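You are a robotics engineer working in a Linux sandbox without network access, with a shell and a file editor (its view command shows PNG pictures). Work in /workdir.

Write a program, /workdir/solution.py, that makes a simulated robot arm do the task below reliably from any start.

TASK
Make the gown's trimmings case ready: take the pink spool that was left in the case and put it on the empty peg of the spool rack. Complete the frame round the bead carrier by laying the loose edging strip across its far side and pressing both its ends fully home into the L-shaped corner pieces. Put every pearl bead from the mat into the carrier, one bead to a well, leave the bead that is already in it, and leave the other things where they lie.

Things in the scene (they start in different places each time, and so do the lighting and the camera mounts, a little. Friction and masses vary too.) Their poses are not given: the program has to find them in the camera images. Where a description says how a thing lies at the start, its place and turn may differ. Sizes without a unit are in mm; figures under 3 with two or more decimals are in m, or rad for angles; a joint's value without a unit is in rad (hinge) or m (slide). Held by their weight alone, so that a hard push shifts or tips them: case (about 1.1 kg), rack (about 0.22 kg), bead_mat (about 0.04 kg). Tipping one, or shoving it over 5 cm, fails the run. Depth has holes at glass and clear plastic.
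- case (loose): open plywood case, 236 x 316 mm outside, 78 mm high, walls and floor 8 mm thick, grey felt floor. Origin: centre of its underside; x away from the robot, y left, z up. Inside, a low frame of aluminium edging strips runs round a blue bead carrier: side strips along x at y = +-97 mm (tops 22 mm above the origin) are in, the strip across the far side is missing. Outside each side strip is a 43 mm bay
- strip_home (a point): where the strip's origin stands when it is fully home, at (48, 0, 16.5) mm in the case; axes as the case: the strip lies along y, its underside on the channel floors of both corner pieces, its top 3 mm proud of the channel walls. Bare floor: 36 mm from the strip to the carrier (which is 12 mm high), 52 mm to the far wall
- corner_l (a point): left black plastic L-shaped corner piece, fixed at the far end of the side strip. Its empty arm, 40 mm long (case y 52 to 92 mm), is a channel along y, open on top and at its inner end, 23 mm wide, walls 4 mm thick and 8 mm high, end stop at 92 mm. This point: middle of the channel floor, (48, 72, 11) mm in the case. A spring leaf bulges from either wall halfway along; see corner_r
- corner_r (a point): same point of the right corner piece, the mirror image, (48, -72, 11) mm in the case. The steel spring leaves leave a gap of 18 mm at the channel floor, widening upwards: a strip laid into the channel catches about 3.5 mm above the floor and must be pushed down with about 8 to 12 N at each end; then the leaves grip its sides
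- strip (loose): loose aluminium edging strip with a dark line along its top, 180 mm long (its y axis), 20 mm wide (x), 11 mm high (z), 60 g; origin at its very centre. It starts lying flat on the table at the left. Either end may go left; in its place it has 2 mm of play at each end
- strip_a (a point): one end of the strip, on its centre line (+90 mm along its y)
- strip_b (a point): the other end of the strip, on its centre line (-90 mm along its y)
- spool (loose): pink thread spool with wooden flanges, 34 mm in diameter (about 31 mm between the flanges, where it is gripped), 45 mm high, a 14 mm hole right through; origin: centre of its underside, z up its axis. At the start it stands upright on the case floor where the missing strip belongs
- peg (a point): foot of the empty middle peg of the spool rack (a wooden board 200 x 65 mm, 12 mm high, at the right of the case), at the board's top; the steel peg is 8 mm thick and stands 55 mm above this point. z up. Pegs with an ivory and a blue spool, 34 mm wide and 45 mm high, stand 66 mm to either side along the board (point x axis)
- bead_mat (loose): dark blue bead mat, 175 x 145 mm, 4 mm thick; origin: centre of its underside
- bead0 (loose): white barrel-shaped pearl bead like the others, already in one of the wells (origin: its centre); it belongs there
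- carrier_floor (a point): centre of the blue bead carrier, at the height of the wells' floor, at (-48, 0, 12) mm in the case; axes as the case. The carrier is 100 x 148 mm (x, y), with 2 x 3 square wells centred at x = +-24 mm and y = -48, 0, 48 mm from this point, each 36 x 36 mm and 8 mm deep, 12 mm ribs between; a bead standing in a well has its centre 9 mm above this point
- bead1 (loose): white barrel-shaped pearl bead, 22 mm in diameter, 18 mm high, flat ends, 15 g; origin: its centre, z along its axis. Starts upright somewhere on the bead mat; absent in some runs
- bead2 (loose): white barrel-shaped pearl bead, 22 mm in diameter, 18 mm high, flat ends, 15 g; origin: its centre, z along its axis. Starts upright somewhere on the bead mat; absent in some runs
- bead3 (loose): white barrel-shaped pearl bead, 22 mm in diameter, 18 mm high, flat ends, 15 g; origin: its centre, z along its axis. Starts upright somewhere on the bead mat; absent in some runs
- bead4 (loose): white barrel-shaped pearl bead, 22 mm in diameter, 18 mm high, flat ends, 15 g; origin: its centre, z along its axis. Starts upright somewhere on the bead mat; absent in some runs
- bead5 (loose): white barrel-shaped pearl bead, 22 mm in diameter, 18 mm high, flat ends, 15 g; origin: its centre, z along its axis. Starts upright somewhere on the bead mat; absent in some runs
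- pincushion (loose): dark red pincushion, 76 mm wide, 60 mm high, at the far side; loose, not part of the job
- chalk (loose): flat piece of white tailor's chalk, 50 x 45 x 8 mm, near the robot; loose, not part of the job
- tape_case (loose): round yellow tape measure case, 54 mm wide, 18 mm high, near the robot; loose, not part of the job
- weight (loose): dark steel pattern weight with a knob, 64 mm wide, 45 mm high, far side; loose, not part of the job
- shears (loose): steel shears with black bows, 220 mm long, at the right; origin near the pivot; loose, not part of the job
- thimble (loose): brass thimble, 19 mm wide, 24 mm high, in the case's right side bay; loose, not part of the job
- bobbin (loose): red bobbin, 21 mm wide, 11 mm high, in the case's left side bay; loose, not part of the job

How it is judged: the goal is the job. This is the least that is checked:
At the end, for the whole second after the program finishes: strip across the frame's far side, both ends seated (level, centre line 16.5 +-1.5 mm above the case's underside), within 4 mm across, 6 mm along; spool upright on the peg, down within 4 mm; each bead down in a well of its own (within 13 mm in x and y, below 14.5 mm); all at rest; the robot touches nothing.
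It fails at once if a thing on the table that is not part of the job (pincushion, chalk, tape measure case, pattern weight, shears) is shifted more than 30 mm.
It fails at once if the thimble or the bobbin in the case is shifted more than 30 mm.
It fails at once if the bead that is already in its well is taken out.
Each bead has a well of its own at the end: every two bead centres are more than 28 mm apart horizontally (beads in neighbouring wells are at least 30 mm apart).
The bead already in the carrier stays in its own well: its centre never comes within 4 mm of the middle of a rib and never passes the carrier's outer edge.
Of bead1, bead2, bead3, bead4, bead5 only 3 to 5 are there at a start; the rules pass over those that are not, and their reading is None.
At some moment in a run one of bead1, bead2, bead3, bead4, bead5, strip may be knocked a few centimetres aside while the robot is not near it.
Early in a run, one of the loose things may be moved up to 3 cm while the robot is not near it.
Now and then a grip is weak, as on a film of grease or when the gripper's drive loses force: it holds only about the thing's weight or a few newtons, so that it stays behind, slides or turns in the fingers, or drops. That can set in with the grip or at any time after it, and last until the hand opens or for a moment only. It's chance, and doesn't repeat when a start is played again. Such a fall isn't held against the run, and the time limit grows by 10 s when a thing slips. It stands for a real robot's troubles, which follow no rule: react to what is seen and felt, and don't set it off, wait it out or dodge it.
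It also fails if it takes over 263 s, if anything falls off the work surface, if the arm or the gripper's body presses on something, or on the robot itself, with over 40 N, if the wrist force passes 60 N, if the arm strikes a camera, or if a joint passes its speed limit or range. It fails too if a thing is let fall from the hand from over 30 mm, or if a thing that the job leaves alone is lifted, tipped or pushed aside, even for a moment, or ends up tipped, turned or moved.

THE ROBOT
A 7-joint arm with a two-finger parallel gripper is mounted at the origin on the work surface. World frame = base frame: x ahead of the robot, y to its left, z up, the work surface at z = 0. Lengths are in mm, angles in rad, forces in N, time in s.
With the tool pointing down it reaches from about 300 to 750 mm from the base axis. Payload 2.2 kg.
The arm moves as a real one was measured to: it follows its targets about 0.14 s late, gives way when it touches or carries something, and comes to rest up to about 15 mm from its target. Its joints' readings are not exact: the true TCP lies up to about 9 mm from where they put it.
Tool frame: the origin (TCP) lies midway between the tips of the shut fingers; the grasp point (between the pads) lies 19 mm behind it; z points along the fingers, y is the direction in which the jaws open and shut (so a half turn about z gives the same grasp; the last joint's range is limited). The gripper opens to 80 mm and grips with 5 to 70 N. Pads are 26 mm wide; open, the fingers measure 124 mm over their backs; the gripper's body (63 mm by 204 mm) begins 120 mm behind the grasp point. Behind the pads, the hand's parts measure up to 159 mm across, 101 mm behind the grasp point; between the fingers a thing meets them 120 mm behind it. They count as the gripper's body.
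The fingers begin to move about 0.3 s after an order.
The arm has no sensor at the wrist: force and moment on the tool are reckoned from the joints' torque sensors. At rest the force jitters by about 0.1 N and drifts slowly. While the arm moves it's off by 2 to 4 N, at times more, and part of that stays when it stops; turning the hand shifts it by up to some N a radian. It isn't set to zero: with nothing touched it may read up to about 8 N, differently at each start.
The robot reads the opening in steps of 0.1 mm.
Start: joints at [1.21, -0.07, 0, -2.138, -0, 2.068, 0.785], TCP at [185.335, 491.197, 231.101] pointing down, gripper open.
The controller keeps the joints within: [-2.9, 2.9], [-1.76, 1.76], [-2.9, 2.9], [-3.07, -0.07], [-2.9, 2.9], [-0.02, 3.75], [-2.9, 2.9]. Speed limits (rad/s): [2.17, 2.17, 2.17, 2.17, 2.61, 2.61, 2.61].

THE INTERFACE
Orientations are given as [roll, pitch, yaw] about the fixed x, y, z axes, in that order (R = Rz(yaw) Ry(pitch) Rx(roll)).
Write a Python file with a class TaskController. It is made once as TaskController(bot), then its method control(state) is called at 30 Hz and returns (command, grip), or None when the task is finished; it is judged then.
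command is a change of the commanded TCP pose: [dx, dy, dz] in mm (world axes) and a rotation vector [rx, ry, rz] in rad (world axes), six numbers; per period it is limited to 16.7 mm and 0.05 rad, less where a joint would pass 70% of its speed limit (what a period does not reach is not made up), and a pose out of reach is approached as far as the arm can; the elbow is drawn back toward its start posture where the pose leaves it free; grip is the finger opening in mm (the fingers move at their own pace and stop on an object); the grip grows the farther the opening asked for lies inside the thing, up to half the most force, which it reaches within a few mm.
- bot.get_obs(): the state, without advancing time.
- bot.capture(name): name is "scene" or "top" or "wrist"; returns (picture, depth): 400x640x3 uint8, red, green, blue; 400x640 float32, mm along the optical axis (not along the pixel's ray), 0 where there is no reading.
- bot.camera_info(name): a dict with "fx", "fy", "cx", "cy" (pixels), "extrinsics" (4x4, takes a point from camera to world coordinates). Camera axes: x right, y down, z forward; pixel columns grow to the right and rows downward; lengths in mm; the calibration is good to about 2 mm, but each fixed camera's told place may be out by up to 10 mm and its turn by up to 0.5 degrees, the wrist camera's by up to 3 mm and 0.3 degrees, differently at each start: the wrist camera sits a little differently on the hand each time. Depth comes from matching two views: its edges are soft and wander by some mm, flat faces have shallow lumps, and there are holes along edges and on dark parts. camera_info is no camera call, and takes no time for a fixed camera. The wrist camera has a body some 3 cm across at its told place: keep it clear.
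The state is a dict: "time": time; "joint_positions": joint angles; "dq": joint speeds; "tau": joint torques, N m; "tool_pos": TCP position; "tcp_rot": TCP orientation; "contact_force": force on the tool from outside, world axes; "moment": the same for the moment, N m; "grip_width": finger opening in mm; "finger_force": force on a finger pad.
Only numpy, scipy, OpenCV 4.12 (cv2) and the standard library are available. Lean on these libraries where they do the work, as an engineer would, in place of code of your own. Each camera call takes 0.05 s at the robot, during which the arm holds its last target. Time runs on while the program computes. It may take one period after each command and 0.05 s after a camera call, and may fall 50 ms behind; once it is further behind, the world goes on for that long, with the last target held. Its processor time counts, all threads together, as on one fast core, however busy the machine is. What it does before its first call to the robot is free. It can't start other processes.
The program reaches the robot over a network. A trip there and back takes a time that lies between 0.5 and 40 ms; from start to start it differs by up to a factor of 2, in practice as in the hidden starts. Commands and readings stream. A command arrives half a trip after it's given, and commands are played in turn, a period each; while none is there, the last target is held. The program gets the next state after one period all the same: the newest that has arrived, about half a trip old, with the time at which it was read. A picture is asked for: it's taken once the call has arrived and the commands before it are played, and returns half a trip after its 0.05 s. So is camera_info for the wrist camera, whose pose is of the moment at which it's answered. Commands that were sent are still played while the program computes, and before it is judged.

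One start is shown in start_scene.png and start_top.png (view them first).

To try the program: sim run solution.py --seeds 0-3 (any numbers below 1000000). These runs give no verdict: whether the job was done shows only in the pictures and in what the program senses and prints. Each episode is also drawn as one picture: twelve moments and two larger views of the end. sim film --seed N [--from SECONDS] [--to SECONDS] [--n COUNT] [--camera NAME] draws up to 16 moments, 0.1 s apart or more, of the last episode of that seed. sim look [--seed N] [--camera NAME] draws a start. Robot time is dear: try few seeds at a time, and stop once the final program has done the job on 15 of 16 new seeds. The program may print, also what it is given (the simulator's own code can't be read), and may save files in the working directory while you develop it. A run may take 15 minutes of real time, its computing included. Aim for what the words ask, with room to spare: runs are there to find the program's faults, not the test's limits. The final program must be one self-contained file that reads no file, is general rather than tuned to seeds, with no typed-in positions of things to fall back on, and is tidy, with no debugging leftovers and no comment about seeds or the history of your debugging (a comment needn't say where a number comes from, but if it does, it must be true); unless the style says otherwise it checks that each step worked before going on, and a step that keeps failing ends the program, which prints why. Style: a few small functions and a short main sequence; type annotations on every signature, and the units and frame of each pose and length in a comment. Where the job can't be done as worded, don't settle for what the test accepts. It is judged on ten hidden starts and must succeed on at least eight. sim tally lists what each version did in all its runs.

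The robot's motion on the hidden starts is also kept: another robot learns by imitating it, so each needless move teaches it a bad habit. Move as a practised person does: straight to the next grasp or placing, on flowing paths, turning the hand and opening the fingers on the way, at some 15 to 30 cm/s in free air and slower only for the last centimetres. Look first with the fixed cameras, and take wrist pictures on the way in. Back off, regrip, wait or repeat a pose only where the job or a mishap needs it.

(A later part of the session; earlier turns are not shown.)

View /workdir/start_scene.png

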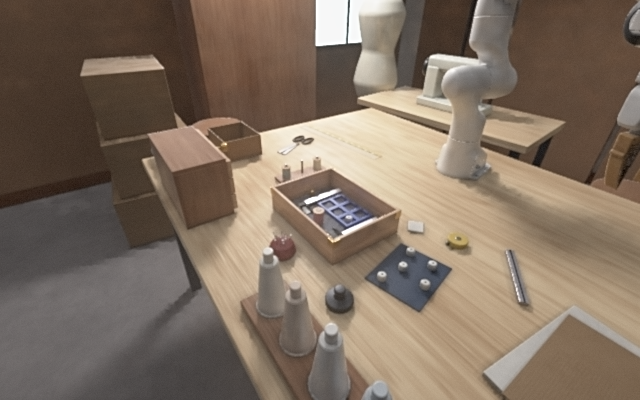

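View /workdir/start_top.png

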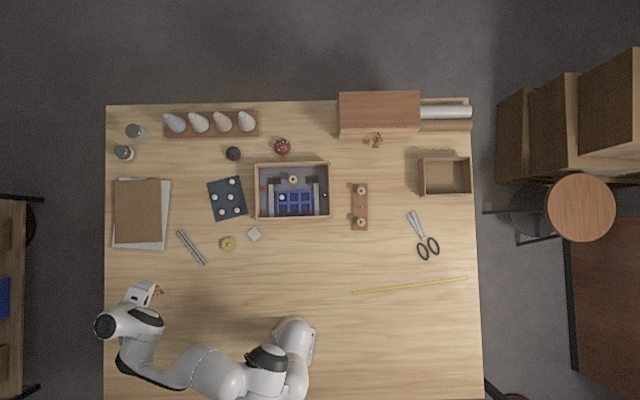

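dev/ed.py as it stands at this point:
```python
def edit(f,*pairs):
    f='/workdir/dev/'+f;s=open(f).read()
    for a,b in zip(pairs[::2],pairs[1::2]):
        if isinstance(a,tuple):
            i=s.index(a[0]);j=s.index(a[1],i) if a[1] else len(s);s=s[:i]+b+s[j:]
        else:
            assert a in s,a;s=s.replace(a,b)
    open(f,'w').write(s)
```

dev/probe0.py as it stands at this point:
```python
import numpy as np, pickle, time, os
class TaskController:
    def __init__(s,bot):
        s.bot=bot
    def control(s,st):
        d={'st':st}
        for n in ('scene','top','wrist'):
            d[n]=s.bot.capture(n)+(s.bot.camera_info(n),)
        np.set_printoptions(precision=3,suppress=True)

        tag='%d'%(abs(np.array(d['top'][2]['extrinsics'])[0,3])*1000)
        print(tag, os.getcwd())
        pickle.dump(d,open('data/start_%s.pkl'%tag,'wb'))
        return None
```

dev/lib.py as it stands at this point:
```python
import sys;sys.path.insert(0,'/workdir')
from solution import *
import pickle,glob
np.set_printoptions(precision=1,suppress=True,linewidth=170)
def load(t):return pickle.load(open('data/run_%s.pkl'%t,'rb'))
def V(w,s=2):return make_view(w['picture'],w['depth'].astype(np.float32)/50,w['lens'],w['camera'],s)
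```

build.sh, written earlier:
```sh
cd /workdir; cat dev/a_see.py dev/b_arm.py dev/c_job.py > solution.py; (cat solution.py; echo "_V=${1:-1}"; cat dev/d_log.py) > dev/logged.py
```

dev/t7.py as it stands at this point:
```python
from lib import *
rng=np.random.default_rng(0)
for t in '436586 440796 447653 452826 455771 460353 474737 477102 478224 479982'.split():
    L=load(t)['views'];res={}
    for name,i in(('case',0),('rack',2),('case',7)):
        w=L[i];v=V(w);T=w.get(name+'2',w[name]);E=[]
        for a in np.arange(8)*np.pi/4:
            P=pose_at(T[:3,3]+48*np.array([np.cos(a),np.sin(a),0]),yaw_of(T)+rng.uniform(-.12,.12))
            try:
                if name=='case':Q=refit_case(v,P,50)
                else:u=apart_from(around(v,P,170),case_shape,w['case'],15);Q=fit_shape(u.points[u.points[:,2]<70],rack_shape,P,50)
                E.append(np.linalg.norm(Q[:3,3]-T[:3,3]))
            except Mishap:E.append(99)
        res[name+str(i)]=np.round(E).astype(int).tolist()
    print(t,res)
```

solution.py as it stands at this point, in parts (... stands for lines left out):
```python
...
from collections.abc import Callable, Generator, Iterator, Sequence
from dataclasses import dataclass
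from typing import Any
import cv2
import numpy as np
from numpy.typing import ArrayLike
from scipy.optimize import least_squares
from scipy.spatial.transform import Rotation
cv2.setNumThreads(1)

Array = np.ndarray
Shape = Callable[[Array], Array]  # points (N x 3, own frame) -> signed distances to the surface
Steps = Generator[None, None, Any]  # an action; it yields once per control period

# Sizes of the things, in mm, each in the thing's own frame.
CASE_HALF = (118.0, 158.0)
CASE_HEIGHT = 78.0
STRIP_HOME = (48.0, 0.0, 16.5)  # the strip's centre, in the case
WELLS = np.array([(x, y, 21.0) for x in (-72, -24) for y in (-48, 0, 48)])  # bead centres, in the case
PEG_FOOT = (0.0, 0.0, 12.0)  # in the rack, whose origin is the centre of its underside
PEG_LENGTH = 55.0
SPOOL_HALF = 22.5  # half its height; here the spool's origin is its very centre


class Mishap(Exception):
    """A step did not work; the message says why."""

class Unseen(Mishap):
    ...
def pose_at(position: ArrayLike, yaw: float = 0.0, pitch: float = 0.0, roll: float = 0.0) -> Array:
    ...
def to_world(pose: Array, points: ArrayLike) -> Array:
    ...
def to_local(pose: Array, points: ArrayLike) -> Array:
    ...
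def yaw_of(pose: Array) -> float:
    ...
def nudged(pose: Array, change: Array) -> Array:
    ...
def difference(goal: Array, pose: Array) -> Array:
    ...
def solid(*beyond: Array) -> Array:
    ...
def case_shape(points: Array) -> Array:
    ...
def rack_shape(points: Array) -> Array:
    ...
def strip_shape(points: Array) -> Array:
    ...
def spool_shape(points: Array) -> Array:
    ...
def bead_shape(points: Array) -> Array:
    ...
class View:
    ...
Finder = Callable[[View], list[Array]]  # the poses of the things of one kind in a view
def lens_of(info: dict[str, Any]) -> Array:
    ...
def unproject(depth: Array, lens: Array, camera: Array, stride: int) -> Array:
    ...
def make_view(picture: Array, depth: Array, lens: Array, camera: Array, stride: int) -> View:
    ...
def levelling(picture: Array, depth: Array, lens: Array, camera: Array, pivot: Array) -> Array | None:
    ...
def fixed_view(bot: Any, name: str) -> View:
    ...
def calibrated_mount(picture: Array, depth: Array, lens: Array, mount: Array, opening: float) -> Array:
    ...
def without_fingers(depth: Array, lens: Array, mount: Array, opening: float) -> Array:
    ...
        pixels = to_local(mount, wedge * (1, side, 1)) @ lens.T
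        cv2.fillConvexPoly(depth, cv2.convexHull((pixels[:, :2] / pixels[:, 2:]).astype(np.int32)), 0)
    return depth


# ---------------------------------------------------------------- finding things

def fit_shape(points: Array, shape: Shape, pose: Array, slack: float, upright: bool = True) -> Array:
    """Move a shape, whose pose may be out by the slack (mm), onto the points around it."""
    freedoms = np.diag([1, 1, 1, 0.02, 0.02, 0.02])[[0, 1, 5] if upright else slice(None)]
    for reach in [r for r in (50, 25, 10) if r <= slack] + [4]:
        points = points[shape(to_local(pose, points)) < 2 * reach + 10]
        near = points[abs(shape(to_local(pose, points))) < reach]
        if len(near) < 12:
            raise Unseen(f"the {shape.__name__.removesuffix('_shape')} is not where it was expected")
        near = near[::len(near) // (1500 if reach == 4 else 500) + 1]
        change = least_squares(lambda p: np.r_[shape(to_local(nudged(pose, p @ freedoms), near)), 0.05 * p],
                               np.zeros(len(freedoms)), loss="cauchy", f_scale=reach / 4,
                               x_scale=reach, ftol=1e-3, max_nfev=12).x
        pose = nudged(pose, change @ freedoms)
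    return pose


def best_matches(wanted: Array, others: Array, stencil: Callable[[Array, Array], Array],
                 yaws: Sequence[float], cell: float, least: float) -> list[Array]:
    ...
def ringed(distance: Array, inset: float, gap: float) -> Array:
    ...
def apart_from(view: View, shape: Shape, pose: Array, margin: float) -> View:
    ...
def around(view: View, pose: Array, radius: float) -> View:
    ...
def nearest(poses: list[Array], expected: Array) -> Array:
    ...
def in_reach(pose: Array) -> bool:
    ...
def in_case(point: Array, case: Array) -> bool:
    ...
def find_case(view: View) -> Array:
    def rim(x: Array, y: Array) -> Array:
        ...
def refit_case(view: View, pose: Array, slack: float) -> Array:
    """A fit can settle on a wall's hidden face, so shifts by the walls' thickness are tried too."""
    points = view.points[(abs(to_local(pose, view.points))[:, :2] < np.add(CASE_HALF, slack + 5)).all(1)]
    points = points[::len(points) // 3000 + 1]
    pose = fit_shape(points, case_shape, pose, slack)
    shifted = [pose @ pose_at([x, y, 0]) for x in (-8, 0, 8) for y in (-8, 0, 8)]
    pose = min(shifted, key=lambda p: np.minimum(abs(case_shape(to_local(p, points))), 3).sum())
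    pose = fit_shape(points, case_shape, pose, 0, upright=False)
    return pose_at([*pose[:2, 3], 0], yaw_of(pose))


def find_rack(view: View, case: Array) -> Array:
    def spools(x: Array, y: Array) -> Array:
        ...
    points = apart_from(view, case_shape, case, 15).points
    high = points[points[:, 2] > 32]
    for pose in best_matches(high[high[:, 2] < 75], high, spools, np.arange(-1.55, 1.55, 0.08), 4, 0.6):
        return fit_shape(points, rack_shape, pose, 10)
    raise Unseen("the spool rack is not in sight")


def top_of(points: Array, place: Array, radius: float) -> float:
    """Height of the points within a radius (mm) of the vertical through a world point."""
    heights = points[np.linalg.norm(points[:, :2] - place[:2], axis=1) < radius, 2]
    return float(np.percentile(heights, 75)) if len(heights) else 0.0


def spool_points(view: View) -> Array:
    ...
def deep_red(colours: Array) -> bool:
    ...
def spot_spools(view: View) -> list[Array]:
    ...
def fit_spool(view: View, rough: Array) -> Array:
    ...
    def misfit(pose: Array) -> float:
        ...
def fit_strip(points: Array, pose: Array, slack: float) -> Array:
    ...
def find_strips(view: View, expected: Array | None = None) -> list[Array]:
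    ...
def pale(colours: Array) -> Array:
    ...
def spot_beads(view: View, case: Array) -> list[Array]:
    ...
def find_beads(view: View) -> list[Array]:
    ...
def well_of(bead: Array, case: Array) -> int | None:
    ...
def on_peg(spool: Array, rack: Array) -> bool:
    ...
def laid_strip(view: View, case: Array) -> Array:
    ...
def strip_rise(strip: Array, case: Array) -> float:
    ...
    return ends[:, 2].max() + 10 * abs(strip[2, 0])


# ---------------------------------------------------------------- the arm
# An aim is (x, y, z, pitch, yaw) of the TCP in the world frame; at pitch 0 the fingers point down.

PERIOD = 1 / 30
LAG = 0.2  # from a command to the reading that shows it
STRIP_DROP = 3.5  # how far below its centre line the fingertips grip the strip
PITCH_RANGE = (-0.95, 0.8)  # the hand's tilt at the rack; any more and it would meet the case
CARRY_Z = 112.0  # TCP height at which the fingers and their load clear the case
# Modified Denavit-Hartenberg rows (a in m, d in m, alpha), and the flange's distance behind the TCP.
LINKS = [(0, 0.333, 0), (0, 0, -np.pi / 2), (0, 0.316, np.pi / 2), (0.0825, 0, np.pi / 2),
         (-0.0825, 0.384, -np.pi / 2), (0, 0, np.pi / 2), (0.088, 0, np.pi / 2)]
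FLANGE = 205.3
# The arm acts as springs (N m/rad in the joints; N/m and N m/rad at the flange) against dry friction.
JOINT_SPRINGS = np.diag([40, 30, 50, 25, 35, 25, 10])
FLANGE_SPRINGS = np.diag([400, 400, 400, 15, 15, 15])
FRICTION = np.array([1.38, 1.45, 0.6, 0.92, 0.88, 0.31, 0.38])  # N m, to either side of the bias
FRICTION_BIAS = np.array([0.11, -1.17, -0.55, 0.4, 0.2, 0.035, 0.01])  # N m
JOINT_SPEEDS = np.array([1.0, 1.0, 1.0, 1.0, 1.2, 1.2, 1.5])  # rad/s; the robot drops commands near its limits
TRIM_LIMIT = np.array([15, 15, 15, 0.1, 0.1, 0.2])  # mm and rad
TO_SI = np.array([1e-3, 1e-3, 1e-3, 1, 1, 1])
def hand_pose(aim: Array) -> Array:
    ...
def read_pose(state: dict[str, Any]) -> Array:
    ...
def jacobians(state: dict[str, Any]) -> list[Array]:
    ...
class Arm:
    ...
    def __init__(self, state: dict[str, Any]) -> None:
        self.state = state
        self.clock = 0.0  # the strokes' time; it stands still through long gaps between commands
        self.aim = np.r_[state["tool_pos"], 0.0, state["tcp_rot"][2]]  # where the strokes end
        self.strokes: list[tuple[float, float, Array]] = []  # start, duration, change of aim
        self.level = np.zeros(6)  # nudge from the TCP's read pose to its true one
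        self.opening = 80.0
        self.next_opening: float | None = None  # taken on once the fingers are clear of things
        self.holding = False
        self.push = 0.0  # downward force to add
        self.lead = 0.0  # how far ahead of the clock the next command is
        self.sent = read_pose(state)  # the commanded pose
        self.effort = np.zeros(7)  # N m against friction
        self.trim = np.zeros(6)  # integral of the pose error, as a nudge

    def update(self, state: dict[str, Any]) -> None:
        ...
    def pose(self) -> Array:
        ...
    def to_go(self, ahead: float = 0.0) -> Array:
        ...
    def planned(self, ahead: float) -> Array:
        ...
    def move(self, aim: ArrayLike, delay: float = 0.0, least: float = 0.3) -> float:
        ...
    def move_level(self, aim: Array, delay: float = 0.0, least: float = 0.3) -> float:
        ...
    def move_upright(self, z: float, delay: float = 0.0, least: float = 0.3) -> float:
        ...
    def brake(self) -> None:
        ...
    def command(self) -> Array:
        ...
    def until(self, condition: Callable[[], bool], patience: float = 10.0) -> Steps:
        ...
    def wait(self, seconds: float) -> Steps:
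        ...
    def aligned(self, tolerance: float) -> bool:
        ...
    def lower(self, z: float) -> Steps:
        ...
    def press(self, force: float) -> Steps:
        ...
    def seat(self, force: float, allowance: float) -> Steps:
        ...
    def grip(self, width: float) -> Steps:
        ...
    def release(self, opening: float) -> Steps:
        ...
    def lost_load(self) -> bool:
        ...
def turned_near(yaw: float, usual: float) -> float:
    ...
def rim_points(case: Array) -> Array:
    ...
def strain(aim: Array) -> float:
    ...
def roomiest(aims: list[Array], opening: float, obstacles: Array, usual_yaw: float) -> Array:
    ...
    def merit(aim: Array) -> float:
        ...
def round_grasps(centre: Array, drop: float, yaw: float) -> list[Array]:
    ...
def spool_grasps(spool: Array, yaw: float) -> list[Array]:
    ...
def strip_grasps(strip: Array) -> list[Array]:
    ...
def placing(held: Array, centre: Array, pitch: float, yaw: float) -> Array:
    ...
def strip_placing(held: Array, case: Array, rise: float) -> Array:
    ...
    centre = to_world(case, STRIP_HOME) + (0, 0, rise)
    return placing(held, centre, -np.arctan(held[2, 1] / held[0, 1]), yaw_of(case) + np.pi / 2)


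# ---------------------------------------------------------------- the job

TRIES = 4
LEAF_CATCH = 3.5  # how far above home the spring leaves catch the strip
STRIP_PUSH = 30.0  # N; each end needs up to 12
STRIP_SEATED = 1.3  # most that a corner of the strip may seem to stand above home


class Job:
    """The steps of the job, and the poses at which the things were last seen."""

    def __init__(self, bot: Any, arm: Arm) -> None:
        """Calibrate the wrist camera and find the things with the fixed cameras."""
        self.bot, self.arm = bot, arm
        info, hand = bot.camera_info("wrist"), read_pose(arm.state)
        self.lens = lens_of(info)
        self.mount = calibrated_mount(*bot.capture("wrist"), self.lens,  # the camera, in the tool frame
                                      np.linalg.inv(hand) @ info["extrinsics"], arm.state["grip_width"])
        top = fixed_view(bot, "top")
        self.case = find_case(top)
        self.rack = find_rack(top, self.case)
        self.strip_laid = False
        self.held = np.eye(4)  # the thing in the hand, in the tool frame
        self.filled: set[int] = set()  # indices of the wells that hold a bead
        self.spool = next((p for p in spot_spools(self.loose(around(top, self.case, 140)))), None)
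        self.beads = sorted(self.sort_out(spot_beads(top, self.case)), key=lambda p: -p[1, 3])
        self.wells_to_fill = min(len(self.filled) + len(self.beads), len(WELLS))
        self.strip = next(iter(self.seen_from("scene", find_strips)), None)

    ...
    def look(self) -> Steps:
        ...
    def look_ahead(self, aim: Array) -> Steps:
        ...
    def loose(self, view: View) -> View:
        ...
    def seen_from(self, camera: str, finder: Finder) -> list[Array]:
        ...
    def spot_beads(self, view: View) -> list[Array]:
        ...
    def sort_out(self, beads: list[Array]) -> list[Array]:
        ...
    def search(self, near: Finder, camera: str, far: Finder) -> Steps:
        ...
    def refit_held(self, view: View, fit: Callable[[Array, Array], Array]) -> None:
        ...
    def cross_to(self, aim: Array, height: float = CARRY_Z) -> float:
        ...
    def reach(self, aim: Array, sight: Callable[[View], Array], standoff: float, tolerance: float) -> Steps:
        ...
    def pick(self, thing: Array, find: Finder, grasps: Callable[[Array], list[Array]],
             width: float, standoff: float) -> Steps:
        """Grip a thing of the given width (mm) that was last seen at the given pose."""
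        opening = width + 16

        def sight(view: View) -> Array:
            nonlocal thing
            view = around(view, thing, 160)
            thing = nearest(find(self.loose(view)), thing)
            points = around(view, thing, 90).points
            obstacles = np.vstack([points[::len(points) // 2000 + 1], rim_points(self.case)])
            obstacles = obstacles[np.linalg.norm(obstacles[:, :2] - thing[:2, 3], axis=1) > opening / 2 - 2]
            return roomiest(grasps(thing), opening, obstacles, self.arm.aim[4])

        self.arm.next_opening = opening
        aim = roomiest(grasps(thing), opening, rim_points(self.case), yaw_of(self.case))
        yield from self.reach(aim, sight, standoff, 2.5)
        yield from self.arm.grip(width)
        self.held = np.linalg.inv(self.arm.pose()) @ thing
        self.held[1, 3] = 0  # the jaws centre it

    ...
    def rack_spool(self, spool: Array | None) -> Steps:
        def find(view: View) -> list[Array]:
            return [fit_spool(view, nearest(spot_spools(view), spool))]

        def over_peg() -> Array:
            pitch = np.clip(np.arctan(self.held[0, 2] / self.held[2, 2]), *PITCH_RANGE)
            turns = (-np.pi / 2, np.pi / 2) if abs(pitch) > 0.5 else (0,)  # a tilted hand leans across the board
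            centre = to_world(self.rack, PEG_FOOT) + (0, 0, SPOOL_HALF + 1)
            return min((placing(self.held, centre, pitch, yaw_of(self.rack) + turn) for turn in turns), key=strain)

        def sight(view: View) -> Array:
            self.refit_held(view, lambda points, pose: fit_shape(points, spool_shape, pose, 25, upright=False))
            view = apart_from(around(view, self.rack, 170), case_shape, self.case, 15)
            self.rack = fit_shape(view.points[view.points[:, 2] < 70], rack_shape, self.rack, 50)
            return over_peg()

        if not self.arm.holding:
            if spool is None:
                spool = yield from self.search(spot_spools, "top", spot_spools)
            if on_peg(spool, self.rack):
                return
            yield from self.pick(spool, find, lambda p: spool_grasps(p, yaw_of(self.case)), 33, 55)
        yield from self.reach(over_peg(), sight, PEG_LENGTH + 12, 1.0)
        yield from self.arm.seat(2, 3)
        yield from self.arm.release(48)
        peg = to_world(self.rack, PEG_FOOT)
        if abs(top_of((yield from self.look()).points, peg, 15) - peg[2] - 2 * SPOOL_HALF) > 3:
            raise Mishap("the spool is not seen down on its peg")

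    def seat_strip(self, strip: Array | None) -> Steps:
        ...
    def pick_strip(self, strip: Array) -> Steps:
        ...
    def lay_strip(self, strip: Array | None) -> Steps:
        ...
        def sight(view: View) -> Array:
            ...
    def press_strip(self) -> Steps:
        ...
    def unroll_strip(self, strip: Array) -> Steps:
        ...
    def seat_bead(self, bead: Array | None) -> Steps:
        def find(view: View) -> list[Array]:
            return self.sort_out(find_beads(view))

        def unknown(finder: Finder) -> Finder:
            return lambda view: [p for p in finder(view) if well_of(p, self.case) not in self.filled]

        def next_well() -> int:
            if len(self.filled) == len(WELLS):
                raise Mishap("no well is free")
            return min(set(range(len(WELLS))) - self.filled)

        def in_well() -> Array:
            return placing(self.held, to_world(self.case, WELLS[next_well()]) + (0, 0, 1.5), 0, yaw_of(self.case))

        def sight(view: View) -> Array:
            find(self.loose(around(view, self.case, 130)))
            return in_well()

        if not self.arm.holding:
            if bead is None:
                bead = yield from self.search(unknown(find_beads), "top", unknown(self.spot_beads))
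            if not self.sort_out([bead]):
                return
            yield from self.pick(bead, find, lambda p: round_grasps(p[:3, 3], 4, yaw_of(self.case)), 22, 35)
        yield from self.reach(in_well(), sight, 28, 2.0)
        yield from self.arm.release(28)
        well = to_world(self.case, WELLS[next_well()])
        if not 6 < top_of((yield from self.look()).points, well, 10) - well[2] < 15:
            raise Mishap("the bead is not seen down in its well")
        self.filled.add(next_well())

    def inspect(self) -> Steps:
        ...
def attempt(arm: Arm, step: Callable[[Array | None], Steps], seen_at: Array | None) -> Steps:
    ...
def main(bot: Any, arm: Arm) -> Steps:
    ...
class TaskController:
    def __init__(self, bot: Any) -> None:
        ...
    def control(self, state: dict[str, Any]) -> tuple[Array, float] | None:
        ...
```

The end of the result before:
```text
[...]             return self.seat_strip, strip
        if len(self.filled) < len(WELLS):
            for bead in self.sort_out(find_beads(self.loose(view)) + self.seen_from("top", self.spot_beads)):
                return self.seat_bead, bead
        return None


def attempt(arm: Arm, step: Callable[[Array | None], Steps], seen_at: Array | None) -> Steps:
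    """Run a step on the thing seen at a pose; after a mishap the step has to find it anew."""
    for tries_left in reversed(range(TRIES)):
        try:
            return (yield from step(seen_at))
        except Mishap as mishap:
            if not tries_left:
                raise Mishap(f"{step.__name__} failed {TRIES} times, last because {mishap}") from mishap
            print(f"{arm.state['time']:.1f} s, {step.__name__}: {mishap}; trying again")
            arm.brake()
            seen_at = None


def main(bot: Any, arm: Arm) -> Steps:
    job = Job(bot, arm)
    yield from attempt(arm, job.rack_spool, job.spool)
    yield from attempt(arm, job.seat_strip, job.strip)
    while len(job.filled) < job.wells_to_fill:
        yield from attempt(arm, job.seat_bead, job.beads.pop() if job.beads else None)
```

```bash
cd /workdir/dev; python3 - <<'E'
from ed import edit
edit('a_see.py',
'def fit_shape(','''def best_shift(points: Array, shape: Shape, pose: Array, span: float, step: float) -> Array:
    """The pose shifted in its own x and y, by steps up to the span (mm), to explain most points."""
    x, y = np.mgrid[-span:span + 1:step, -span:span + 1:step].reshape(2, -1)
    shifts = np.c_[x, y, 0 * x]
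    distances = shape((to_local(pose, points) - shifts[:, None]).reshape(-1, 3)).reshape(len(shifts), len(points))
    return pose @ pose_at(shifts[np.minimum(abs(distances), 0.6 * step).sum(1).argmin()])


def fit_shape(''',
'''    for reach in [r for r in (50, 25, 10) if r <= slack] + [4]:''','''    if slack > 25:
        pose, slack = best_shift(points[::len(points) // 300 + 1], shape, pose, slack, slack / 3), 25
    for reach in [r for r in (25, 10) if r <= slack] + [4]:''',
('    shifted = [','    pose = fit_shape(points, case_shape, pose, 0'),'''    pose = best_shift(points, case_shape, pose, 8, 8)
''',
'def top_of(','''def seen_through(view: View, points: Array) -> bool:
    """Whether the camera sees well past any of these world points."""
    pixels = to_local(view.camera, points) @ view.lens.T
    depths = cv2.remap(view.depth, (pixels[None, :, :2] / pixels[:, 2:]).astype(np.float32), None, cv2.INTER_NEAREST)
    return bool((depths > pixels[:, 2] + 25).any())


def refit_rack(view: View, pose: Array, case: Array) -> Array:
    """With half the rack behind the hand a fit can be one peg out, which puts a spool in thin air."""
    points = apart_from(around(view, pose, 170), case_shape, case, 15).points
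    points = points[points[:, 2] < 70]
    pose = fit_shape(points, rack_shape, pose, 50)
    for shift in (0, -66, 66):
        if not seen_through(view, to_world(pose, [(shift + x, 0, 50) for x in (-66, 66)])):
            return fit_shape(points, rack_shape, pose @ pose_at([shift, 0, 0]), 10) if shift else pose
    raise Unseen("the rack is not where it was expected")


def top_of(''')
edit('c_job.py',
('            view = apart_from(around(view, self.rack','            return over_peg'),'''            self.rack = refit_rack(view, self.rack, self.case)
''',
'next((p for p in spot_spools(self.loose(around(top, self.case, 140)))), None)','next(iter(spot_spools(self.loose(around(top, self.case, 140)))), None)',
'), 33, 55)','), width=33, standoff=55)','sight, PEG_LENGTH + 12, 1.0)','sight, standoff=PEG_LENGTH + 12, tolerance=1.0)','seat(2, 3)','seat(force=2, allowance=3)',
'yaw_of(self.case)), 22, 35)','yaw_of(self.case)),\n                                 width=22, standoff=35)','sight, 28, 2.0)','sight, standoff=28, tolerance=2.0)','standoff, 2.5)','standoff, tolerance=2.5)',
'LEAF_CATCH = 3.5  # how far','LEAF_CATCH = 3.5  # mm; how far','1.3  # most','1.3  # mm; the most')
edit('b_arm.py','0.2  # from','0.2  # s from','3.5  # how far','3.5  # mm; how far',"0.8)  # the hand's","0.8)  # rad; the hand's",'112.0  # TCP height','112.0  # mm, world; the TCP height',"distance behind the TCP.","distance (mm) behind the TCP.",
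'self.opening = 80.0\n','self.opening = 80.0  # mm, as ordered\n','# downward force to add','# N, downward')
edit('a_see.py','PEG_LENGTH = 55.0','PEG_LENGTH = 55.0  # above its foot','CASE_HALF = (118.0, 158.0)','CASE_HALF = (118.0, 158.0)  # half its outside in x and y')
edit('t7.py',"u=apart_from(around(v,P,170),case_shape,w['case'],15);Q=fit_shape(u.points[u.points[:,2]<70],rack_shape,P,50)","Q=refit_rack(v,P,w['case'])","('case',7)","('rack',3),('case',7)","48*np","(48 if a else 0)*np","np.arange(8)*","np.arange(9)*")
E
cd ..; sh dev/build.sh 0; OMP_NUM_THREADS=1 python3 dev/t7.py; awk 'length>120' solution.py
```

```text
436586 {'case0': [0, 0, 0, 0, 0, 0, 0, 0, 0], 'rack2': [0, 0, 0, 0, 0, 0, 0, 0, 0], 'rack3': [0, 0, 0, 0, 0, 0, 0, 0, 0], 'case7': [0, 0, 0, 0, 0, 0, 0, 0, 0]}
440796 {'case0': [0, 0, 0, 0, 0, 0, 0, 0, 0], 'rack2': [0, 0, 0, 0, 0, 0, 0, 0, 0], 'rack3': [0, 0, 0, 0, 0, 0, 0, 0, 0], 'case7': [0, 0, 0, 0, 1, 0, 0, 0, 0]}
447653 {'case0': [0, 0, 0, 0, 0, 0, 0, 0, 0], 'rack2': [0, 0, 0, 0, 0, 0, 0, 0, 0], 'rack3': [0, 0, 0, 0, 0, 0, 0, 0, 0], 'case7': [0, 0, 0, 0, 0, 0, 0, 0, 0]}
452826 {'case0': [0, 0, 0, 0, 0, 0, 0, 0, 0], 'rack2': [0, 0, 0, 0, 0, 0, 0, 0, 0], 'rack3': [0, 0, 0, 0, 0, 0, 0, 0, 0], 'case7': [99, 99, 99, 99, 99, 99, 99, 99, 99]}
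455771 {'case0': [0, 0, 0, 0, 0, 0, 0, 0, 0], 'rack2': [0, 0, 0, 0, 0, 0, 0, 0, 0], 'rack3': [0, 0, 0, 0, 0, 0, 0, 0, 0], 'case7': [0, 0, 0, 0, 0, 0, 0, 0, 0]}
460353 {'case0': [0, 0, 0, 0, 0, 0, 0, 0, 0], 'rack2': [0, 0, 0, 0, 0, 0, 0, 0, 0], 'rack3': [0, 0, 0, 0, 0, 0, 0, 0, 0], 'case7': [0, 0, 0, 0, 0, 0, 0, 0, 0]}
474737 {'case0': [0, 0, 0, 0, 0, 0, 0, 0, 0], 'rack2': [0, 0, 0, 0, 0, 0, 0, 0, 0], 'rack3': [0, 0, 0, 0, 0, 0, 0, 0, 0], 'case7': [0, 0, 0, 0, 0, 0, 0, 0, 0]}
477102 {'case0': [0, 0, 0, 0, 0, 0, 0, 0, 0], 'rack2': [0, 0, 0, 0, 0, 0, 0, 0, 0], 'rack3': [0, 0, 0, 0, 0, 0, 0, 0, 0], 'case7': [0, 0, 0, 0, 0, 0, 0, 0, 0]}
478224 {'case0': [0, 0, 0, 0, 0, 0, 0, 0, 0], 'rack2': [0, 0, 0, 0, 0, 0, 0, 0, 0], 'rack3': [1, 1, 1, 1, 1, 1, 1, 1, 1], 'case7': [0, 0, 0, 0, 0, 0, 0, 0, 0]}
479982 {'case0': [0, 0, 0, 0, 0, 0, 0, 0, 0], 'rack2': [1, 1, 1, 1, 1, 1, 1, 1, 1], 'rack3': [0, 0, 0, 0, 0, 0, 2, 2, 0], 'case7': [0, 0, 0, 0, 0, 0, 0, 0, 0]}
```

```bash
cd /workdir; sim run solution.py --seeds 100-107
```

```text
seed 100: ran (58.76 s, 0.97 s of it while the program computed)
  peaks (forces smoothed over 0.04 s; joint_speed as a share of its limit): {'wrist_N': 32.73, 'joint_speed': 0.6}
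  printed:
    Done: spool on its peg, strip home, 5 beads in the carrier.
seed 101: ran (57.56 s, 1.06 s of it while the program computed)
  peaks (forces smoothed over 0.04 s; joint_speed as a share of its limit): {'wrist_N': 33.12, 'joint_speed': 0.59}
  printed:
    Done: spool on its peg, strip home, 5 beads in the carrier.
seed 102: ran (64.71 s, 1.04 s of it while the program computed)
  peaks (forces smoothed over 0.04 s; joint_speed as a share of its limit): {'wrist_N': 29.83, 'joint_speed': 0.6}
  printed:
    Done: spool on its peg, strip home, 6 beads in the carrier.
seed 103: ran (85.08 s, 1.12 s of it while the program computed)
  peaks (forces smoothed over 0.04 s; joint_speed as a share of its limit): {'wrist_N': 32.66, 'joint_speed': 0.61}
  printed:
    28.5 s, seat_bead: it is no longer where it was seen; trying again
    43.5 s, seat_bead: it slipped out of the fingers; trying again
    69.2 s, seat_bead: it is no longer where it was seen; trying again
    71.2 s, seat_bead: it is no longer where it was seen; trying again
    77.5 s, seat_bead: it is no longer where it was seen; trying again
    Giving up: seat_bead failed 4 times, last because it is no longer where it was seen.
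seed 104: ran (50.28 s, 1.15 s of it while the program computed)
  peaks (forces smoothed over 0.04 s; joint_speed as a share of its limit): {'wrist_N': 32.91, 'joint_speed': 0.6}
  printed:
    Done: spool on its peg, strip home, 4 beads in the carrier.
seed 105: ran (56.2 s, 1.14 s of it while the program computed)
  peaks (forces smoothed over 0.04 s; joint_speed as a share of its limit): {'wrist_N': 30.34, 'joint_speed': 0.6}
  printed:
    Done: spool on its peg, strip home, 5 beads in the carrier.
seed 106: ran (67.95 s, 0.93 s of it while the program computed)
  peaks (forces smoothed over 0.04 s; joint_speed as a share of its limit): {'wrist_N': 29.9, 'joint_speed': 0.55}
  printed:
    59.1 s, seat_bead: it slipped out of the fingers; trying again
    Done: spool on its peg, strip home, 6 beads in the carrier.
seed 107: ran (49.66 s, 1.1 s of it while the program computed)
  peaks (forces smoothed over 0.04 s; joint_speed as a share of its limit): {'wrist_N': 30.5, 'joint_speed': 0.6}
  printed:
    Done: spool on its peg, strip home, 4 beads in the carrier.
seed 100 drawn, picture: /workdir/pics/film_62_100.png
seed 101 drawn, picture: /workdir/pics/film_62_101.png
seed 102 drawn, picture: /workdir/pics/film_62_102.png
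seed 103 drawn, picture: /workdir/pics/film_62_103.png
seed 104 drawn, picture: /workdir/pics/film_62_104.png
seed 105 drawn, picture: /workdir/pics/film_62_105.png
seed 106 drawn, picture: /workdir/pics/film_62_106.png
seed 107 drawn, picture: /workdir/pics/film_62_107.png
8 run
```

View /workdir/pics/film_62_103.png

```bash
cd /workdir; sim film --seed 103 --from 26 --to 31 --n 8 --camera wrist; sim run dev/logged.py --seeds 103
```

View /workdir/pics/part_3_103.png

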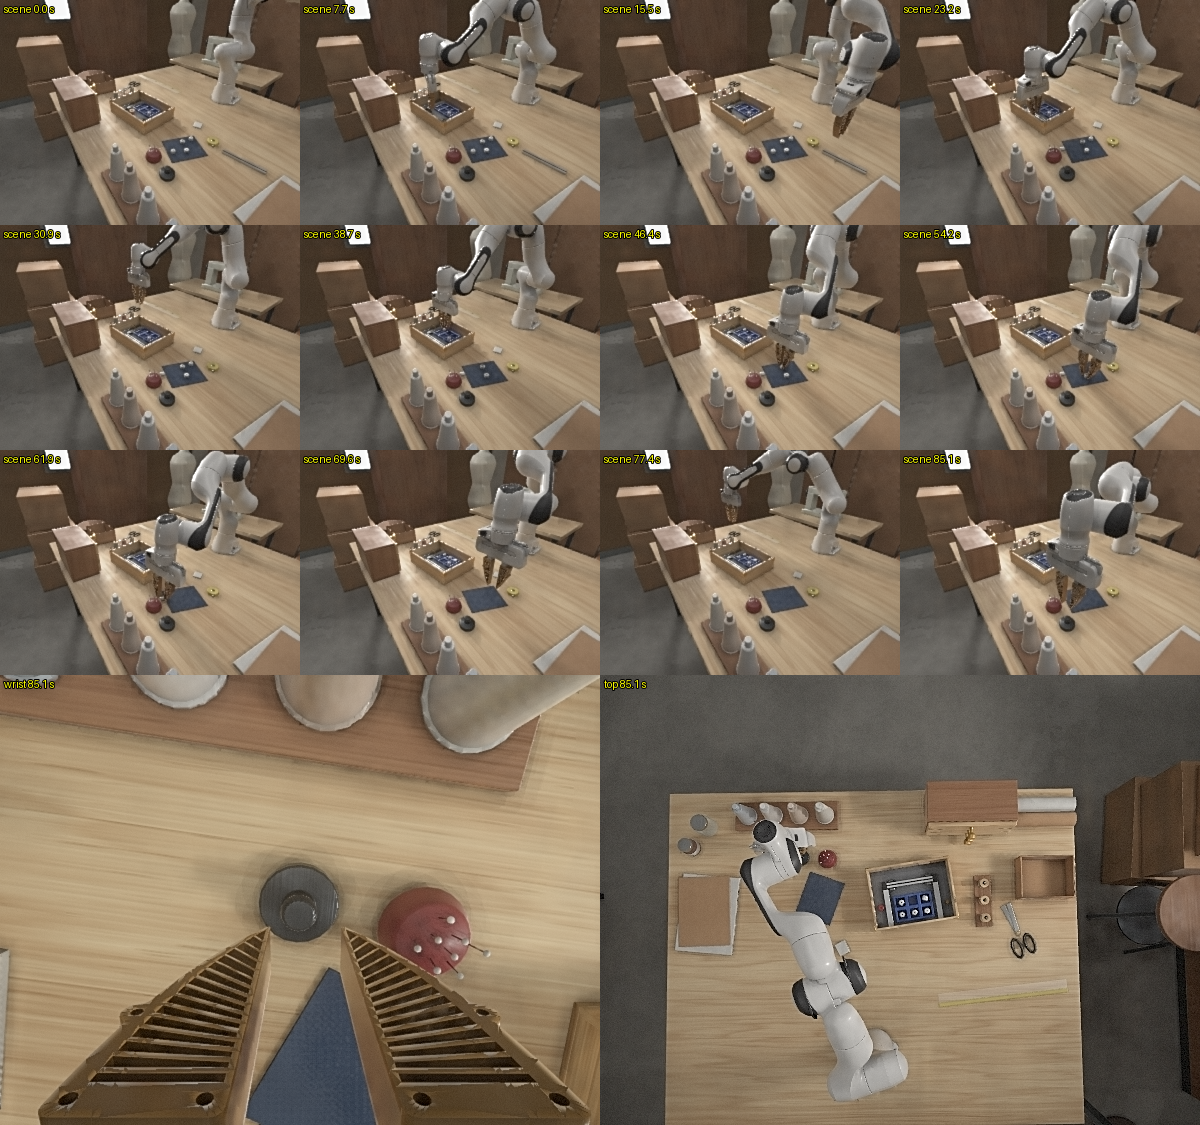

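```text
picture: /workdir/pics/part_3_103.png
seed 103: ran (81.8 s, 1.23 s of it while the program computed)
  peaks (forces smoothed over 0.04 s; joint_speed as a share of its limit): {'wrist_N': 33.02, 'joint_speed': 0.61}
  printed:
       25.0 press 30: z 11.1 over aim -0.3 [-0.1  0.5  0.6  1.1  0.4  0.8]
       strip ends [  1.4 -89.7  -0.2  -1.3  90.3  -0.3] roll 0.0 rise -0.2
    28.9 s, seat_bead: it is no longer where it was seen; trying again
    65.8 s, seat_bead: it is no longer where it was seen; trying again
    67.8 s, seat_bead: it is no longer where it was seen; trying again
    74.1 s, seat_bead: it is no longer where it was seen; trying again
    Giving up: seat_bead failed 4 times, last because it is no longer where it was seen.
    tag 462245
seed 103 drawn, picture: /workdir/pics/film_63_103.png
1 run
```

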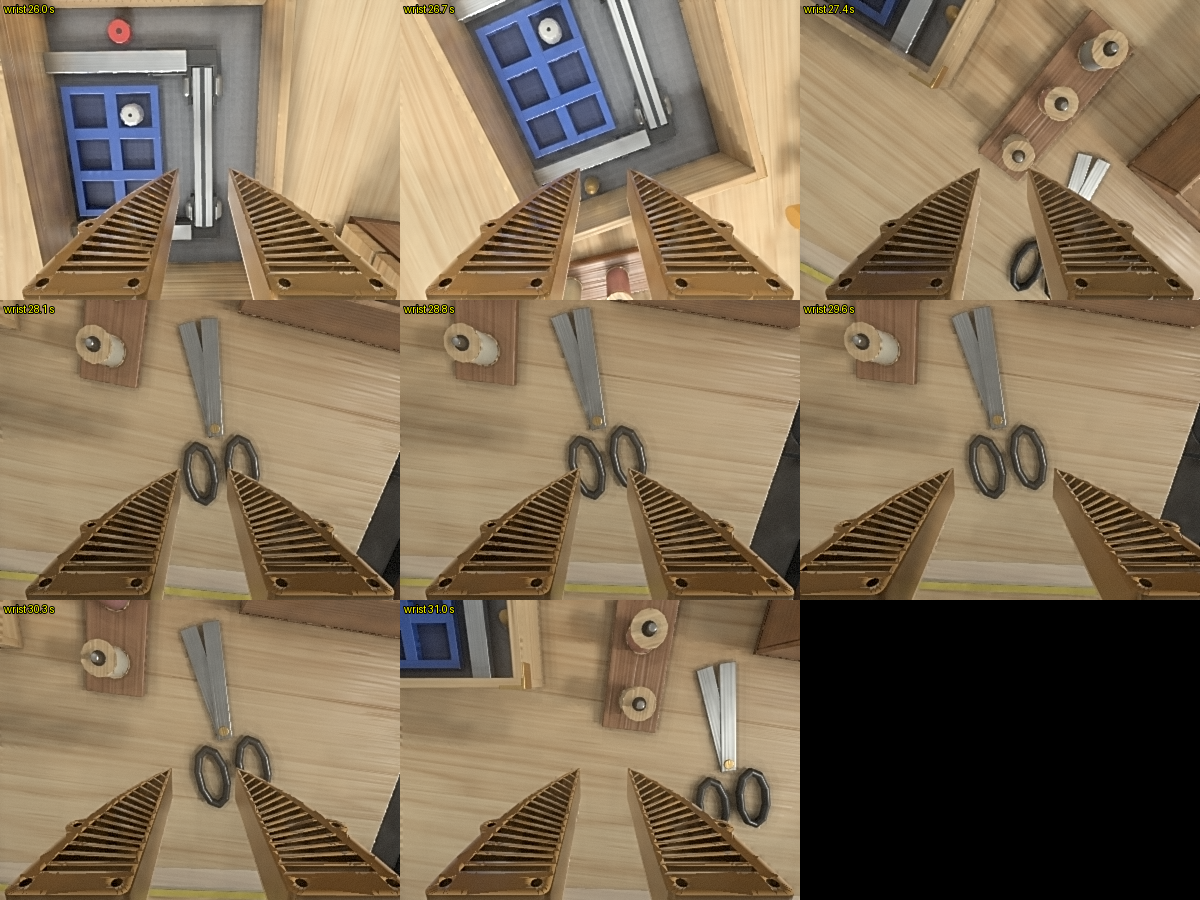

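```bash
cd /workdir; sim run dev/probe0.py --seeds 103 >/dev/null; sim run dev/probe0.py --seeds 24-46 >/dev/null; cat > dev/t8.py <<'E'
from lib import *
np.set_printoptions(precision=2)
class B:
    def capture(s,n):return D[n][:2]
    def camera_info(s,n):return D[n][2]
T=[];F=[]
for f in sorted(glob.glob('data/start_*')):
    D=pickle.load(open(f,'rb'));view=fixed_view(B(),'top');c=find_case(view);r=find_rack(view,c)
    radius=5;ring = cv2.circle(np.zeros((11,11), np.uint8), (5,5), 5, 1)
    colours = cv2.GaussianBlur(view.picture.astype(np.float32), (0, 0), 0.8);white = colours.min(2)
    con = cv2.erode(white, np.ones((3, 3))) / (cv2.dilate(white, ring) + 1)
    P=unproject(view.depth,view.lens,view.camera,1);tab=np.median(white[abs(P[...,2])<6]);rc=cv2.filter2D(colours,-1,ring/ring.sum());n=0
    for v,u in zip(*np.nonzero((con>1.02)&(con==cv2.dilate(con,np.ones((5,5)))))):
        p=P[v,u]
        if not(in_reach(pose_at(p)) and -5<p[2]<45):continue
        if in_case(p,c) and abs(to_local(c,p)-WELLS).max(1).min()>25:continue
        x=[con[v,u],white[v,u]/tab,white[v,u]/colours[v,u].max(),rc[v,u,2]/rc[v,u,0]]
        if x[3]>1.08 and x[0]>1.3:T.append(x);n+=1
        elif x[2]>.62:F.append(x+list(p))
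    print(n,end=' ')
print('\ntrue',np.min(T,0),np.max(T,0));print(np.array(F))
E
python3 dev/t8.py
```

```text
4 1 5 4 6 4 4 1 5 5 4 4 6 4 2 4 5 5 6 6 2 6 6 4 5 6 5 5 4 5 5 2 4 6 5 6 4 1 6 6 6 4 4 5 4 5 5 6 
true [1.48 1.28 0.93 1.08] [2.72 1.87 1.   2.15]
[[   1.08    0.61    0.96    0.93  747.93  233.7    38.96]
 [   1.04    0.77    0.64    0.61  367.7  -407.59    7.61]
 [   1.05    1.24    0.82    0.74  340.38 -611.4     0.88]
 [   1.71    1.39    0.96    0.96  613.24   98.72   16.11]
 [   1.99    1.46    0.98    1.07  579.19  178.85   16.34]
 [   1.83    1.47    0.97    0.96  524.21   89.75   14.37]
 [   1.03    1.08    0.74    0.72  750.75  200.06    1.41]
 [   1.02    1.12    0.74    0.72  402.14  201.09   -0.21]
 [   1.06    1.17    0.8     0.74  307.38 -528.23    4.48]
 [   1.03    0.97    0.67    0.55  402.57 -311.07   28.74]
 [   1.04    1.13    0.8     0.76  289.68 -544.34    1.77]
 [   1.75    1.29    0.99    1.04  647.92   76.69   17.17]
 [   1.73    1.4     1.      1.07  526.25   82.73   18.34]
 [   1.72    1.61    0.98    1.    543.25  166.1    18.58]
 [   1.67    1.52    0.98    1.04  495.22  207.08   19.71]
 [   1.87    1.61    0.98    1.    439.74  209.95   16.66]
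 [   1.8     1.47    0.97    0.99  437.15  129.31   12.42]
 [   1.05    1.15    0.78    0.7   340.27 -569.4     1.69]
 [   2.02    1.47    0.99    1.08  552.47  239.92   12.82]
 [   1.02    1.07    0.76    0.68  348.42 -642.22    2.7 ]
 [   2.18    1.56    0.97    1.07  471.81  307.66   24.11]
 [   2.19    1.5     0.99    1.07  439.11  269.68   19.63]
 [   1.87    1.43    0.98    1.06  379.89  293.     17.52]
 [   1.13    1.2     0.8     0.71  321.15 -592.35    5.3 ]
 [   1.14    1.33    0.83    0.76  382.56 -647.49    1.18]
 [   1.08    1.27    0.83    0.76  358.45 -689.14   -0.95]
 [   1.03    1.3     0.84    0.78  353.45 -637.46   -1.86]
 [   1.05    1.22    0.81    0.75  402.59 -535.52    4.78]
 [   1.97    1.5     0.99    1.07  410.38  163.3    26.39]
 [   2.01    1.59    0.98    1.05  404.93   88.67   13.24]
 [   1.02    1.24    0.81    0.76  345.99 -596.08    6.43]
 [   1.12    0.83    1.      0.89  737.73  288.9    41.23]
 [   1.94    1.63    1.      1.07  642.45  218.15   14.59]
 [   1.19    1.13    0.77    0.7   394.83 -587.56   -1.9 ]
 [   1.06    1.15    0.77    0.71  322.99 -561.53   -2.4 ]
 [   1.09    1.27    0.82    0.75  351.72 -596.12    3.69]
 [   1.86    1.51    0.99    1.08  514.9   161.95   20.66]
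 [   1.82    1.42    0.99    1.06  482.05  220.99   20.79]
 [   2.14    1.52    0.99    1.01  431.9   243.36   14.09]
 [   1.63    1.45    0.98    0.97  406.36  200.38   19.03]
 [   1.79    1.51    0.98    1.05  522.02  209.79   17.62]
 [   2.04    1.46    0.98    1.07  479.16  172.54   16.81]
 [   1.82    1.5     0.99    1.05  471.87  223.     16.62]
 [   2.09    1.53    0.99    1.03  423.53  131.87   10.93]
 [   1.94    1.53    0.98    1.04  412.32  186.19   14.31]
 [   1.14    0.63    0.99    0.9   735.36  284.37   39.01]
 [   1.03    1.18    0.8     0.76  341.13 -588.61    1.61]
 [   1.03    1.22    0.81    0.76  320.98 -530.69    2.35]
 [   1.07    0.97    0.71    0.56  738.66   74.73   38.44]
 [   1.14    0.85    0.71    0.58  741.52  121.29   38.24]
 [   1.04    1.25    0.77    0.71  323.21 -499.56    2.92]
 [   1.08    1.19    0.8     0.73  323.85 -584.61    5.43]
 [   1.03    1.08    0.8     0.75  319.44 -532.97    6.33]
 [   1.83    1.49    0.99    1.07  560.44  101.67   18.6 ]
 [   1.04    1.24    0.81    0.74  353.8  -683.47    4.88]]
```

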